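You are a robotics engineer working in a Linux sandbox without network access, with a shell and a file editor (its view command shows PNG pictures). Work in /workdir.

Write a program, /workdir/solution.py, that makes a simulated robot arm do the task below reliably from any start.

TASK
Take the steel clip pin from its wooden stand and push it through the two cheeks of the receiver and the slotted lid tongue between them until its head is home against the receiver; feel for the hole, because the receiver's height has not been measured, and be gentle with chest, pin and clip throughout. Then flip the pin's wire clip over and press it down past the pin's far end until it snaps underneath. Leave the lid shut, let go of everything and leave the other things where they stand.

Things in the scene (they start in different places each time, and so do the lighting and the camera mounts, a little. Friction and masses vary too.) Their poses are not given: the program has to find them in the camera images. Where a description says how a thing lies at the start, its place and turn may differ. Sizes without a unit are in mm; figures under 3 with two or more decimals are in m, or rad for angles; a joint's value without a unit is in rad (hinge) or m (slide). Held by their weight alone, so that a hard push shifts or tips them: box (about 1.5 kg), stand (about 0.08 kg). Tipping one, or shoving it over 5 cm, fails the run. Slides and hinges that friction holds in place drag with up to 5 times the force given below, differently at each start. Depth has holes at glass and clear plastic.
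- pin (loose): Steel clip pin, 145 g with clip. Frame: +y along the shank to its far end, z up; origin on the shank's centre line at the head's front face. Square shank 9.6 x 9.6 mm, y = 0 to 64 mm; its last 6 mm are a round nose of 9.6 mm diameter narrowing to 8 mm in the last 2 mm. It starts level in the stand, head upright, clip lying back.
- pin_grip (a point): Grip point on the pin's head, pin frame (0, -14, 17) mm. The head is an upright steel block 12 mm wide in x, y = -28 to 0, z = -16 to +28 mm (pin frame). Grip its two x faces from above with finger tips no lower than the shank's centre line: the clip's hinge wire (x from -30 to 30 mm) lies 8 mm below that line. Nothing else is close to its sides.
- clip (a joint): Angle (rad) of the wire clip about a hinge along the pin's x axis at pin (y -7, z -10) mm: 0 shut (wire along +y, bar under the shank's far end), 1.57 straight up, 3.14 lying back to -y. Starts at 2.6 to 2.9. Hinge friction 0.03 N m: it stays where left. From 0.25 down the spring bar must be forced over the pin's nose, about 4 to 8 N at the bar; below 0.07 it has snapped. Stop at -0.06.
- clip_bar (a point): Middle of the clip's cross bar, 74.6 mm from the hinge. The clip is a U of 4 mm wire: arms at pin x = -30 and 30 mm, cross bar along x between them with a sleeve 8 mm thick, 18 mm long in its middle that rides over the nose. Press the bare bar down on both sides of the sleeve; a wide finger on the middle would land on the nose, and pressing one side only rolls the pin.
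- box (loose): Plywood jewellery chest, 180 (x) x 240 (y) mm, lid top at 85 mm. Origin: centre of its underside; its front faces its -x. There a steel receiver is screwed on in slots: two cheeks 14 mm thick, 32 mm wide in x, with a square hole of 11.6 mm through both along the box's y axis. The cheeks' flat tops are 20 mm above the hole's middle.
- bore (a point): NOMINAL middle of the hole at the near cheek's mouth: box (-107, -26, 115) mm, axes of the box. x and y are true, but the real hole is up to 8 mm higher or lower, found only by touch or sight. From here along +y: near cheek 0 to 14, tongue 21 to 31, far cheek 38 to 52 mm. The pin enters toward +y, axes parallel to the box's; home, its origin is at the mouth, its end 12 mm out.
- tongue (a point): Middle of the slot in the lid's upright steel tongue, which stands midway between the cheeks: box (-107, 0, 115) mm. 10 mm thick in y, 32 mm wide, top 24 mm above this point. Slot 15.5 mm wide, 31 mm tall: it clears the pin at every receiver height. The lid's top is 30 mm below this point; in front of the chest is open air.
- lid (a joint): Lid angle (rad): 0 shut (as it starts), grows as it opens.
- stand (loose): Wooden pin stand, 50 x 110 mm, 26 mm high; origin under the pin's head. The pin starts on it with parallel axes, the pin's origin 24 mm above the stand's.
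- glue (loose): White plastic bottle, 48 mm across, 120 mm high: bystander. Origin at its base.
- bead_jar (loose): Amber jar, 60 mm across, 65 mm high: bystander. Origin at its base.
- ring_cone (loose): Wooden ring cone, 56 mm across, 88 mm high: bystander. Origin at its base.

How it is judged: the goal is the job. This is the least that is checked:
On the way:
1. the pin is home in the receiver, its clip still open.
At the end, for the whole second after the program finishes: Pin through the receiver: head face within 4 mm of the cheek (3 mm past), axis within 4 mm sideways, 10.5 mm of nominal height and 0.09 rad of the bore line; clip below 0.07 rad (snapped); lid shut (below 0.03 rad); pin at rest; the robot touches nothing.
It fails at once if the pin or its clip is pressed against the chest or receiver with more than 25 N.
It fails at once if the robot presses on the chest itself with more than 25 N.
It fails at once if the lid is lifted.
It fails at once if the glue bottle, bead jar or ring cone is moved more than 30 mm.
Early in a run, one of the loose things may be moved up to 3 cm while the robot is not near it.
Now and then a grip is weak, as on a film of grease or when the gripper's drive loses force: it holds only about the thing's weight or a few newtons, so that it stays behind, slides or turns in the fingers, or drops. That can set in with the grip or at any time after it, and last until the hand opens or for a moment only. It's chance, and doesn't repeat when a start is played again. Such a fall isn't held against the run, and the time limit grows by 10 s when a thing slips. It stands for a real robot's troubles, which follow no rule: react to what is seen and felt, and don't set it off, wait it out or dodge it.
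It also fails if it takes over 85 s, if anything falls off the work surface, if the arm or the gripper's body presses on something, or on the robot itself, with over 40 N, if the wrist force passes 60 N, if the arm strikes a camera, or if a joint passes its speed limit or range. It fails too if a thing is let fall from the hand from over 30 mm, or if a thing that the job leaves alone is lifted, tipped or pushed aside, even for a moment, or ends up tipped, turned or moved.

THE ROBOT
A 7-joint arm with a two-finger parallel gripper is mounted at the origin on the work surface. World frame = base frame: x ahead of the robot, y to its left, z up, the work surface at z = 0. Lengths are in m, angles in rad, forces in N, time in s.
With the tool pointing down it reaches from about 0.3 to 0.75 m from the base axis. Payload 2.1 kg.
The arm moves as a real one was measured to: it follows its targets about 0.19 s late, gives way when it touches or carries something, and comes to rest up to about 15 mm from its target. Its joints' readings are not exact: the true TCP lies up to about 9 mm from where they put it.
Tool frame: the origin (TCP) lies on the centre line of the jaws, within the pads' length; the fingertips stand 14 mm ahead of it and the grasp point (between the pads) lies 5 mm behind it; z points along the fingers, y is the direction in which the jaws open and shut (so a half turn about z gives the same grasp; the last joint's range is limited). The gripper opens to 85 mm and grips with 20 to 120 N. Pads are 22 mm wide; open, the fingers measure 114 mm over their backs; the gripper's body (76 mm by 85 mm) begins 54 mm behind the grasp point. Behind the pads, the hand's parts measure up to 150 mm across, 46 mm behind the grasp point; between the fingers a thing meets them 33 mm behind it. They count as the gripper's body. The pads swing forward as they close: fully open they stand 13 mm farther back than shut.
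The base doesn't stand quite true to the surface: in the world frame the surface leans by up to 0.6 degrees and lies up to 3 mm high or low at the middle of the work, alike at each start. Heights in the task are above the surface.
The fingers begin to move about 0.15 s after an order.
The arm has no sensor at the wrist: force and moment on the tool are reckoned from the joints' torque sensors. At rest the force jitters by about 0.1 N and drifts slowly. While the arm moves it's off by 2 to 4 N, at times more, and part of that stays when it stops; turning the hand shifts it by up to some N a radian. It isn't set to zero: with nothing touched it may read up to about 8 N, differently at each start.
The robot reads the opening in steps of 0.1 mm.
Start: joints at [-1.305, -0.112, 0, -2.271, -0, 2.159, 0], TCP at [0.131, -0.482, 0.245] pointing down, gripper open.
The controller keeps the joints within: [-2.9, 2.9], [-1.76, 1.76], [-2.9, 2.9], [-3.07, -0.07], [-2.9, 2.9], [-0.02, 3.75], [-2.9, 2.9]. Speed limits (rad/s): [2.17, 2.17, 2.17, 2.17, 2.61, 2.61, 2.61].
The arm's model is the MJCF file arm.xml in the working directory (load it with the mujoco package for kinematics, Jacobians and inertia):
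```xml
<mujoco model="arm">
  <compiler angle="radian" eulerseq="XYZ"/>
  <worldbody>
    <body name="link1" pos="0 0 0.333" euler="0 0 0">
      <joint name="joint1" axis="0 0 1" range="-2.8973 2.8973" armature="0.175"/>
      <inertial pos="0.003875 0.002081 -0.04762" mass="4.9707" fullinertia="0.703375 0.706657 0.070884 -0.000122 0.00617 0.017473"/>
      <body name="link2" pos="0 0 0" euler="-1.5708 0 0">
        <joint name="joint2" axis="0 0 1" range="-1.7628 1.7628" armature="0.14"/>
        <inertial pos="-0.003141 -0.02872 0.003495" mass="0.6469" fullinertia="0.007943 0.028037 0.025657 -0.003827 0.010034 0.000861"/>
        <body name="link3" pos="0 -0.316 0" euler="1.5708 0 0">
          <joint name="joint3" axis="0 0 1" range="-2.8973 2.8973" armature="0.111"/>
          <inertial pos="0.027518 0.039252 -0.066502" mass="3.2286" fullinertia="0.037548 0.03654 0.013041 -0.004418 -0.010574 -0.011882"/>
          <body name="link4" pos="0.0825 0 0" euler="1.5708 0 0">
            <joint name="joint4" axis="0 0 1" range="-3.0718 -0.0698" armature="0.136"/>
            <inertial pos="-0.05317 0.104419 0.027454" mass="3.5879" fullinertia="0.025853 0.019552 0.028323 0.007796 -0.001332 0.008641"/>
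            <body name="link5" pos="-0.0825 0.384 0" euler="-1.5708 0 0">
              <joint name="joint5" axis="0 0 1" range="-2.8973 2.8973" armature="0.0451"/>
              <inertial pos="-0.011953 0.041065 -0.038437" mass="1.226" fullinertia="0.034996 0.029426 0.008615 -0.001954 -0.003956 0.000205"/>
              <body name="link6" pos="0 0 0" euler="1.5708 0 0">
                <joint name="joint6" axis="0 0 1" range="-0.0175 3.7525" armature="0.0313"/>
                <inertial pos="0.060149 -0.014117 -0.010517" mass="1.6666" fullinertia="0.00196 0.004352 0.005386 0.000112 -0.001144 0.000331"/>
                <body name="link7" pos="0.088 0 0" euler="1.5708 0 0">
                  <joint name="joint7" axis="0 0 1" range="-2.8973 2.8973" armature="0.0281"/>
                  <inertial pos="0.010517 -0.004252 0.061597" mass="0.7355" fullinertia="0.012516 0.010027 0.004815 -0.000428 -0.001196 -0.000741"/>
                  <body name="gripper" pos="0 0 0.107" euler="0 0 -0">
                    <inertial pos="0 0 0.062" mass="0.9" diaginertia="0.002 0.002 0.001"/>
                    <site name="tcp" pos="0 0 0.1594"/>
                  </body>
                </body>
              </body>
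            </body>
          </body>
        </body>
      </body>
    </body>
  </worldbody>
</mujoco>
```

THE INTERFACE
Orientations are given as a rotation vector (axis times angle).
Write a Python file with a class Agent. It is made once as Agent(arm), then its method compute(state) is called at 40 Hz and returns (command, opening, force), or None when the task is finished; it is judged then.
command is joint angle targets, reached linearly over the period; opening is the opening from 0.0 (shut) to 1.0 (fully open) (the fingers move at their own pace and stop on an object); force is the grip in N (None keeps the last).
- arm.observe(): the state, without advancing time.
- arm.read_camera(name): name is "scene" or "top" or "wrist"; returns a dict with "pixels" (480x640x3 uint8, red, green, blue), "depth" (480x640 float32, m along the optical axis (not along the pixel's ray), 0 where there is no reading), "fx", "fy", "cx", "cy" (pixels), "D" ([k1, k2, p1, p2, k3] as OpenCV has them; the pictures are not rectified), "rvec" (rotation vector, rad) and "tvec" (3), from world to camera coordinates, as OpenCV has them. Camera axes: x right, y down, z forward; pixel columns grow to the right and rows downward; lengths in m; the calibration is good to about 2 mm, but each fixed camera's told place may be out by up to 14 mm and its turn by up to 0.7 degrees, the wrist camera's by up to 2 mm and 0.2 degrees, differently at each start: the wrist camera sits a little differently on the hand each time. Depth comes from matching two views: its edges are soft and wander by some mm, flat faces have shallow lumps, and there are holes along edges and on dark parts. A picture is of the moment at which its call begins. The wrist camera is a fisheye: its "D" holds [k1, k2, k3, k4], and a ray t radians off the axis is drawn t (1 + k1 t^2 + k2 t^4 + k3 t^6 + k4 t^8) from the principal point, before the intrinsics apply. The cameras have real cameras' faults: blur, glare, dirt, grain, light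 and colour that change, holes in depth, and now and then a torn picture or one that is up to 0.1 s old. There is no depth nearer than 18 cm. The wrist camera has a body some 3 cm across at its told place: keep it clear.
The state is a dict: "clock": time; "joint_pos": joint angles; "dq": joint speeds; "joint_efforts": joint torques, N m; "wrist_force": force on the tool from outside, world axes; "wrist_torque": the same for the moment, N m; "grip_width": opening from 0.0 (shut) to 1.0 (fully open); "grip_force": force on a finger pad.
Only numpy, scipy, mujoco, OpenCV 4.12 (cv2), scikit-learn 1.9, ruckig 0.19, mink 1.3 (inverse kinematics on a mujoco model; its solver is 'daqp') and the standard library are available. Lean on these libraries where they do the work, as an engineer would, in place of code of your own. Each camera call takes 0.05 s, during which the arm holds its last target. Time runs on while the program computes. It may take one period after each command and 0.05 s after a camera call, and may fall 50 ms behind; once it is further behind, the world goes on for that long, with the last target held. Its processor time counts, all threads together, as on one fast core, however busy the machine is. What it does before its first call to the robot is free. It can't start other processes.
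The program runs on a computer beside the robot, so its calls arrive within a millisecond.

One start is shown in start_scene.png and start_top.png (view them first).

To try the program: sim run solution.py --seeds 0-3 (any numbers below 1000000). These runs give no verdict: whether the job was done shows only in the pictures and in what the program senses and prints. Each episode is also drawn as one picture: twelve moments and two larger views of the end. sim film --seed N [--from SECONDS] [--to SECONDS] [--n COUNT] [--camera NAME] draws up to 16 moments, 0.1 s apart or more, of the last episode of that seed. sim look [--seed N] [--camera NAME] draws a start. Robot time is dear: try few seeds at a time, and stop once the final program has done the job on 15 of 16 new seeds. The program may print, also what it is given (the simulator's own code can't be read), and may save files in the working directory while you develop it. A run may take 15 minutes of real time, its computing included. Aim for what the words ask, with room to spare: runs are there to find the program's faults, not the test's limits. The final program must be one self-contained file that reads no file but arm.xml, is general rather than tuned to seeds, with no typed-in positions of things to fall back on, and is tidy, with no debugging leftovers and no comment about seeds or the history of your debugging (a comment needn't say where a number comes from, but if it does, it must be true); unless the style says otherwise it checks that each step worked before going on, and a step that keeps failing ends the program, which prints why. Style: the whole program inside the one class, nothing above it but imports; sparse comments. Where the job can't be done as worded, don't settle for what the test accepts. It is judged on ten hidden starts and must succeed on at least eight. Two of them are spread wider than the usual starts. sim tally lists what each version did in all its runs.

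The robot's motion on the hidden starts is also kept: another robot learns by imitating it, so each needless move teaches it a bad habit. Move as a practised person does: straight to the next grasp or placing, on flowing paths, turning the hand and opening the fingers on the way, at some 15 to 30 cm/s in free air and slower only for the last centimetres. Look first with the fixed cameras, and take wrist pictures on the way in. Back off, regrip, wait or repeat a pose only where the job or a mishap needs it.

```bash
cd /workdir; ls -la; sim --help; nproc; python -V
```

View /workdir/start_scene.png

View /workdir/start_top.png

```text
total 640
drwxr-xr-x  3 agent agent   4096 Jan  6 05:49 .
drwxr-xr-x 23 root  root    4096 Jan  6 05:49 ..
-rw-r--r--  1 agent agent   2532 Jan  1  1970 arm.xml
drwxr-xr-x  2 agent agent   4096 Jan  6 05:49 pics
-rw-r--r--  1 agent agent 337123 Jan  1  1970 start_scene.png
-rw-r--r--  1 agent agent 296329 Jan  1  1970 start_top.png
usage: sim [-h] {run,look,film,tally} ...

positional arguments:
  {run,look,film,tally}

options:
  -h, --help            show this help message and exit
4
Python 3.13.15
```

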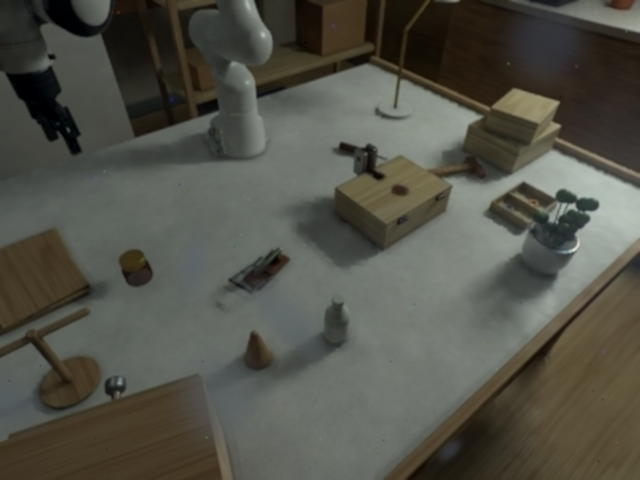

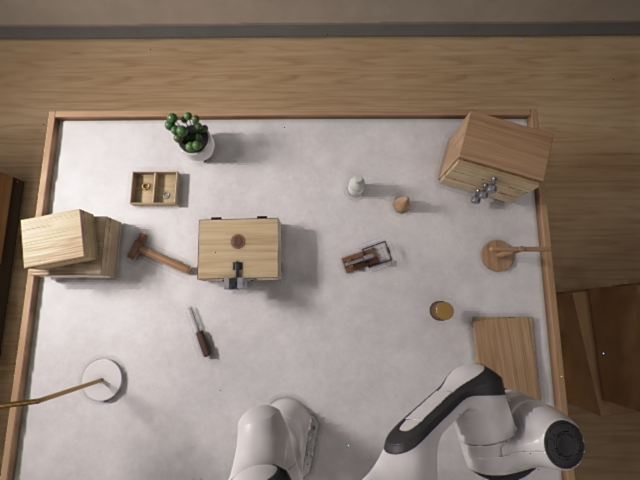

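```bash
cd /workdir; for c in run look film tally; do sim $c --help; done; ls pics; cat arm.xml | head -5; python -c "import matplotlib; print(matplotlib.__version__)"; pip list 2>/dev/null
```

```text
usage: sim run [-h] [--seeds SEEDS] [--film] program

positional arguments:
  program

options:
  -h, --help     show this help message and exit
  --seeds SEEDS
  --film
usage: sim look [-h] [--seed SEED] [--camera CAMERA]

options:
  -h, --help       show this help message and exit
  --seed SEED
  --camera CAMERA
usage: sim film [-h] [--seed SEED] [--from START] [--to STOP] [--n N]
                [--camera CAMERA]

options:
  -h, --help       show this help message and exit
  --seed SEED
  --from START
  --to STOP
  --n N
  --camera CAMERA
usage: sim tally [-h] [program]

positional arguments:
  program

options:
  -h, --help  show this help message and exit
<mujoco model="arm">
  <compiler angle="radian" eulerseq="XYZ"/>
  <worldbody>
    <body name="link1" pos="0 0 0.333" euler="0 0 0">
      <joint name="joint1" axis="0 0 1" range="-2.8973 2.8973" armature="0.175"/>
Traceback (most recent call last):
  File "<string>", line 1, in <module>
    import matplotlib; print(matplotlib.__version__)
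    ^^^^^^^^^^^^^^^^^
ModuleNotFoundError: No module named 'matplotlib'
```

```bash
cd /workdir; for s in 1 2 3 4 5 6; do sim look --seed $s --camera top; done; sim look --seed 1 --camera wrist; ls pics
```

```text
picture: /workdir/pics/look_1.png
picture: /workdir/pics/look_2.png
picture: /workdir/pics/look_3.png
picture: /workdir/pics/look_4.png
picture: /workdir/pics/look_5.png
picture: /workdir/pics/look_6.png
picture: /workdir/pics/look_7.png
look_1.png
look_2.png
look_3.png
look_4.png
look_5.png
look_6.png
look_7.png
```

```bash
cd /workdir; python -c "
import cv2,numpy as np
im=[cv2.imread(f'pics/look_{i}.png') for i in range(1,8)]
print([i.shape for i in im])
cv2.imwrite('m.png',np.vstack([np.hstack(im[:3]),np.hstack(im[3:6])]))"
```

View /workdir/m.png

View /workdir/pics/look_7.png

```text
[(480, 640, 3), (480, 640, 3), (480, 640, 3), (480, 640, 3), (480, 640, 3), (480, 640, 3), (480, 640, 3)]
```

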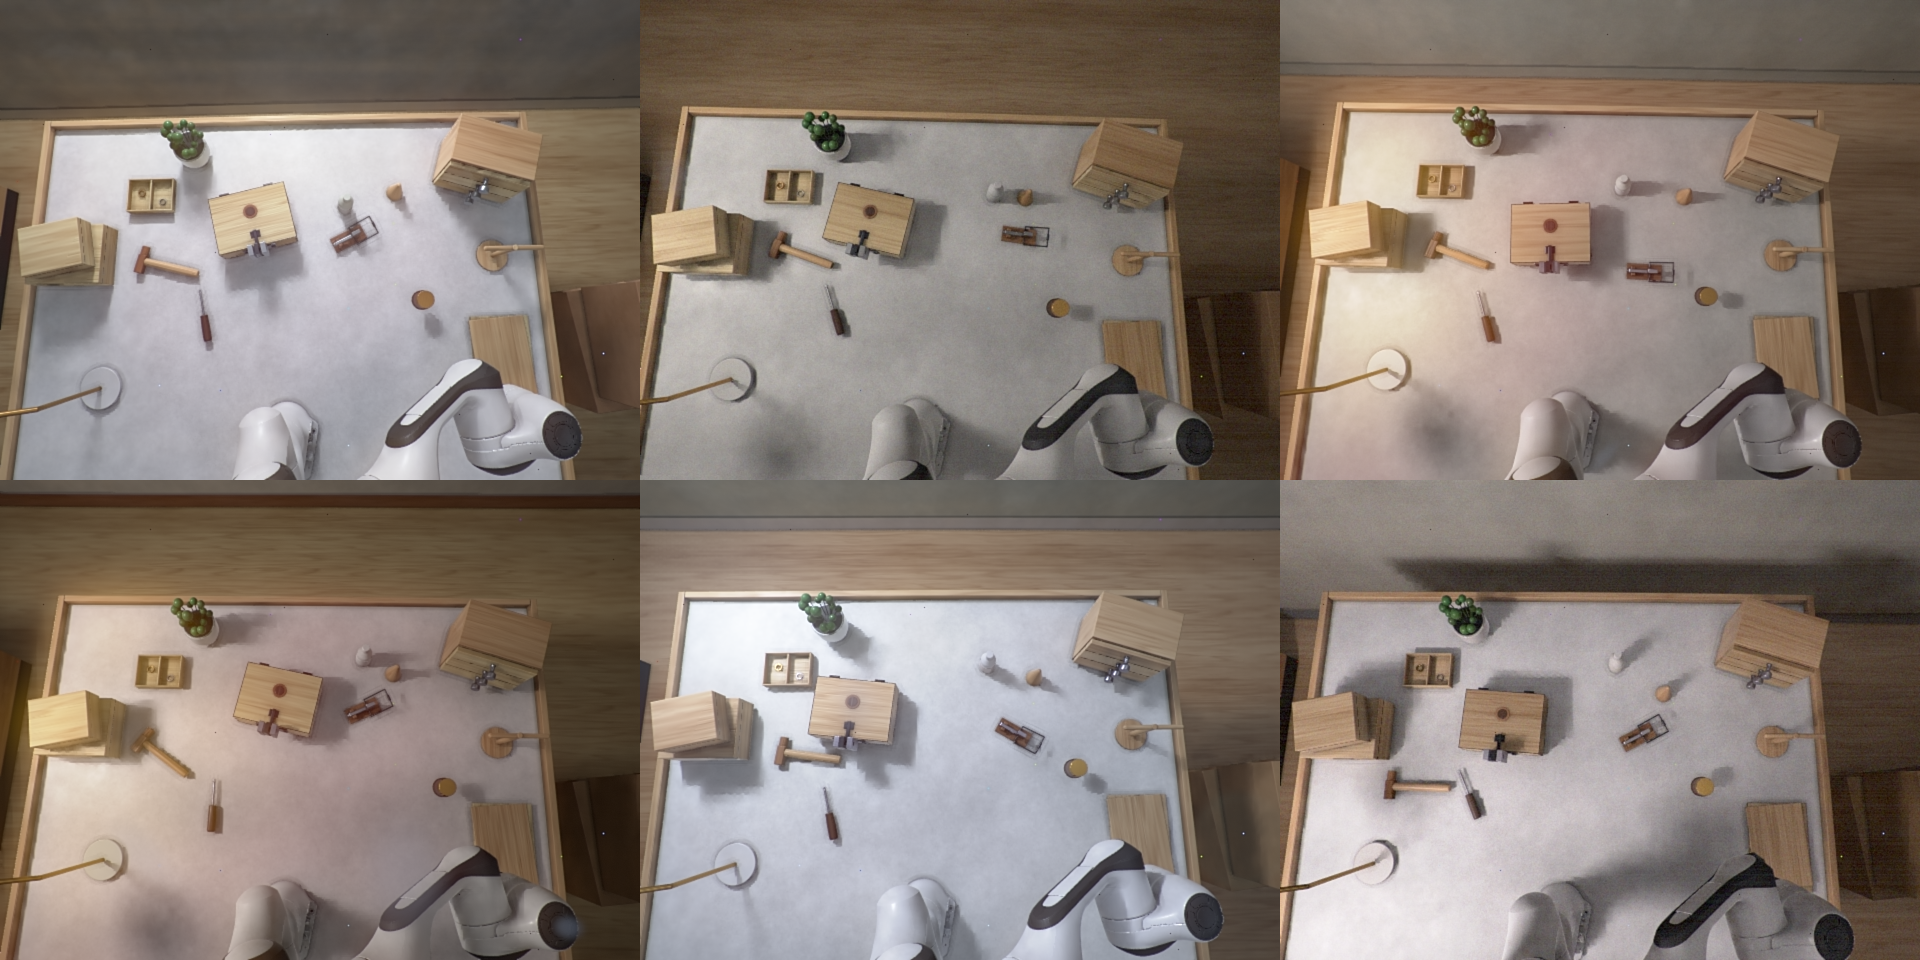

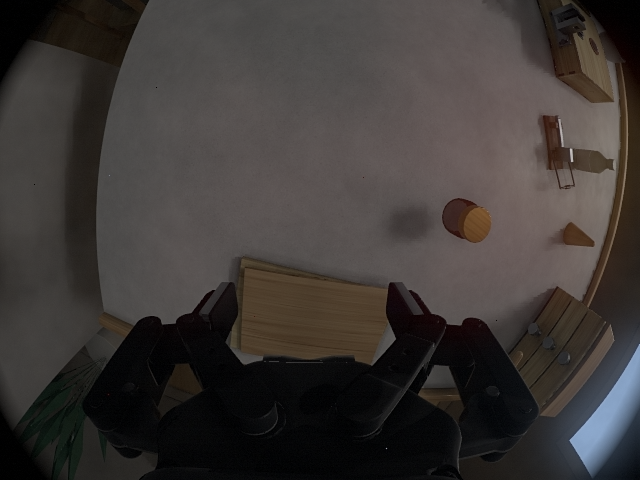

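```bash
cd /workdir; mkdir -p d; cat > dump.py <<'E'
import pickle,os,glob,time
class Agent:
    def __init__(s,arm): s.arm=arm
    def compute(s,st):
        o={c:s.arm.read_camera(c) for c in('top','scene','wrist')}
        o['st']=st
        n=time.time_ns()
        pickle.dump(o,open(f'd/start_{n}.pkl','wb'))
        print(n,st)
        for c in('top','scene','wrist'): print(c,{k:v for k,v in o[c].items() if k not in('pixels','depth')})
        return None
E
time sim run dump.py --seeds 0-3; ls d
```

```text
seed 0: ran (1.45 s)
  peaks (forces smoothed over 0.04 s; joint_speed as a share of its limit): {'wrist_N': 0.09, 'joint_speed': 0.0}
  printed:
    1799214704209626323 {'clock': 0.0, 'joint_pos': array([-1.30492640e+00, -1.12713219e-01,  2.91190262e-04, -2.27012942e+00,
           -1.34333790e-06,  2.15939610e+00,  3.02431061e-05]), 'dq': array([-0.00080343, -0.0002222 , -0.00068019,  0.00039519,  0.00035845,
            0.00168298,  0.00014373]), 'joint_efforts': array([ -1.87607895, -28.69474135,  -1.968603  ,  25.80182815,
             0.33467061,   3.63275157,   0.16349317]), 'wrist_force': array([ 2.28398407,  3.18940854, -5.26568411]), 'wrist_torque': array([ 0.54198228, -0.12086151,  0.15990569]), 'grip_force': 0.0, 'grip_width': 1.000327868852459}
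    top {'fx': 391.81, 'fy': 391.29, 'cx': 319.48, 'cy': 238.18, 'D': array([-0.05131,  0.06301, -0.00028,  0.00131, -0.0217 ]), 'rvec': array([ 2.10733301, -2.13627478,  0.19031809]), 'tvec': array([-0.10873855,  0.56167126,  1.13226976])}
    scene {'fx': 425.88, 'fy': 425.88, 'cx': 319.5, 'cy': 239.5, 'D': array([-0.05,  0.06,  0.  ,  0.  ,  0.  ]), 'rvec': array([ 2.14248581,  1.02394157, -0.42159853]), 'tvec': array([-0.26042012, -0.265867  ,  1.38003749])}
    wrist {'fx': 265.145, 'fy': 265.475, 'cx': 315.96, 'cy': 238.75, 'D': array([-1.84e-02, -1.22e-03, -1.33e-03,  4.00e-05]), 'rvec': array([-2.83626197, -0.37826392, -0.05226042]), 'tvec': array([-0.00165222, -0.51703538,  0.24087846])}
seed 1: ran (1.45 s)
  peaks (forces smoothed over 0.04 s; joint_speed as a share of its limit): {'wrist_N': 0.09, 'joint_speed': 0.0}
  printed:
    1799214701988309890 {'clock': 0.0, 'joint_pos': array([-1.30490695e+00, -1.12695398e-01,  2.64071136e-04, -2.27014877e+00,
            4.14990818e-06,  2.15944754e+00, -8.19326349e-06]), 'dq': array([-6.87608886e-04,  7.19335776e-05,  8.30866518e-04,  1.08035961e-03,
            4.57863071e-04,  1.08180038e-03,  3.70635579e-04]), 'joint_efforts': array([ 2.33543779e-01, -2.67025992e+01,  1.39449244e-01,  2.20093337e+01,
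            6.39035997e-01,  2.14510327e+00,  2.18923102e-02]), 'wrist_force': array([ 0.14331282, -3.89643132, -1.38092022]), 'wrist_torque': array([ 0.01805604, -0.01735736,  0.02546338]), 'grip_force': 0.0, 'grip_width': 1.000327868852459}
    top {'fx': 391.81, 'fy': 391.29, 'cx': 319.48, 'cy': 238.18, 'D': array([-0.05131,  0.06301, -0.00028,  0.00131, -0.0217 ]), 'rvec': array([ 2.08975255, -2.13470232,  0.18814372]), 'tvec': array([-0.07994112,  0.54820699,  1.14775887])}
    scene {'fx': 425.88, 'fy': 425.88, 'cx': 319.5, 'cy': 239.5, 'D': array([-0.05,  0.06,  0.  ,  0.  ,  0.  ]), 'rvec': array([ 2.11730238,  0.98738566, -0.41833511]), 'tvec': array([-0.28069559, -0.25997277,  1.36479951])}
    wrist {'fx': 265.145, 'fy': 265.475, 'cx': 315.96, 'cy': 238.75, 'D': array([-1.84e-02, -1.22e-03, -1.33e-03,  4.00e-05]), 'rvec': array([-2.83626197, -0.37826392, -0.05226042]), 'tvec': array([-0.00165351, -0.51703543,  0.24087814])}
seed 2: ran (1.45 s)
  peaks (forces smoothed over 0.04 s; joint_speed as a share of its limit): {'wrist_N': 0.09, 'joint_speed': 0.0}
  printed:
    1799214701763124370 {'clock': 0.0, 'joint_pos': array([-1.30488078e+00, -1.12694732e-01,  2.76577994e-04, -2.27013123e+00,
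           -1.70068349e-05,  2.15946314e+00,  4.76630836e-06]), 'dq': array([ 0.0004823 ,  0.00038794,  0.00045038, -0.00018221,  0.00036009,
            0.00067768,  0.00012581]), 'joint_efforts': array([ -0.05775154, -28.15670168,  -0.14167298,  24.26062781,
             0.31785135,   2.74069643,   0.03312096]), 'wrist_force': array([-0.18149967, -0.78110137, -4.7466391 ]), 'wrist_torque': array([ 0.0879366 , -0.36387678,  0.05440312]), 'grip_force': 0.0, 'grip_width': 1.000327868852459}
    top {'fx': 391.81, 'fy': 391.29, 'cx': 319.48, 'cy': 238.18, 'D': array([-0.05131,  0.06301, -0.00028,  0.00131, -0.0217 ]), 'rvec': array([ 2.1431502 , -2.11185901,  0.22270417]), 'tvec': array([-0.12154426,  0.56367735,  1.15615073])}
    scene {'fx': 425.88, 'fy': 425.88, 'cx': 319.5, 'cy': 239.5, 'D': array([-0.05,  0.06,  0.  ,  0.  ,  0.  ]), 'rvec': array([ 2.14526042,  1.03180103, -0.44466562]), 'tvec': array([-0.2546952 , -0.2859154 ,  1.37314982])}
    wrist {'fx': 265.145, 'fy': 265.475, 'cx': 315.96, 'cy': 238.75, 'D': array([-1.84e-02, -1.22e-03, -1.33e-03,  4.00e-05]), 'rvec': array([-2.83626197, -0.37826392, -0.05226042]), 'tvec': array([-0.00165446, -0.5170343 ,  0.24087781])}
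seed 3: ran (1.45 s)
  peaks (forces smoothed over 0.04 s; joint_speed as a share of its limit): {'wrist_N': 0.09, 'joint_speed': 0.0}
  printed:
    1799214701534326668 {'clock': 0.0, 'joint_pos': array([-1.30489964e+00, -1.12698231e-01,  2.57155480e-04, -2.27013344e+00,
            3.03221136e-05,  2.15943729e+00,  1.08981743e-05]), 'dq': array([ 6.88825328e-05,  5.44248676e-04, -1.80559828e-04,  2.19673008e-06,
           -2.36212948e-05, -1.28184284e-06,  2.25285264e-05]), 'joint_efforts': array([ -1.16857345, -25.04504095,  -1.30456008,  21.67167561,
             0.46272495,   2.27254192,   0.07762722]), 'wrist_force': array([1.76562958, 0.56211768, 1.27669465]), 'wrist_torque': array([-0.01924816, -0.12056902,  0.06786933]), 'grip_force': 0.0, 'grip_width': 1.000327868852459}
    top {'fx': 391.81, 'fy': 391.29, 'cx': 319.48, 'cy': 238.18, 'D': array([-0.05131,  0.06301, -0.00028,  0.00131, -0.0217 ]), 'rvec': array([ 2.15710785, -2.1088043 ,  0.15676526]), 'tvec': array([-0.10694705,  0.53561981,  1.17484407])}
    scene {'fx': 425.88, 'fy': 425.88, 'cx': 319.5, 'cy': 239.5, 'D': array([-0.05,  0.06,  0.  ,  0.  ,  0.  ]), 'rvec': array([ 2.14598629,  1.03209625, -0.43492668]), 'tvec': array([-0.25340486, -0.29582948,  1.3790926 ])}
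    wrist {'fx': 265.145, 'fy': 265.475, 'cx': 315.96, 'cy': 238.75, 'D': array([-1.84e-02, -1.22e-03, -1.33e-03,  4.00e-05]), 'rvec': array([-2.83625818, -0.37826409, -0.05226108]), 'tvec': array([-0.00165277, -0.51703688,  0.24087714])}
4 run
start_1799214701534326668.pkl
start_1799214701763124370.pkl
start_1799214701988309890.pkl
start_1799214704209626323.pkl

real	0m11.687s
user	0m0.049s
sys	0m0.019s
```

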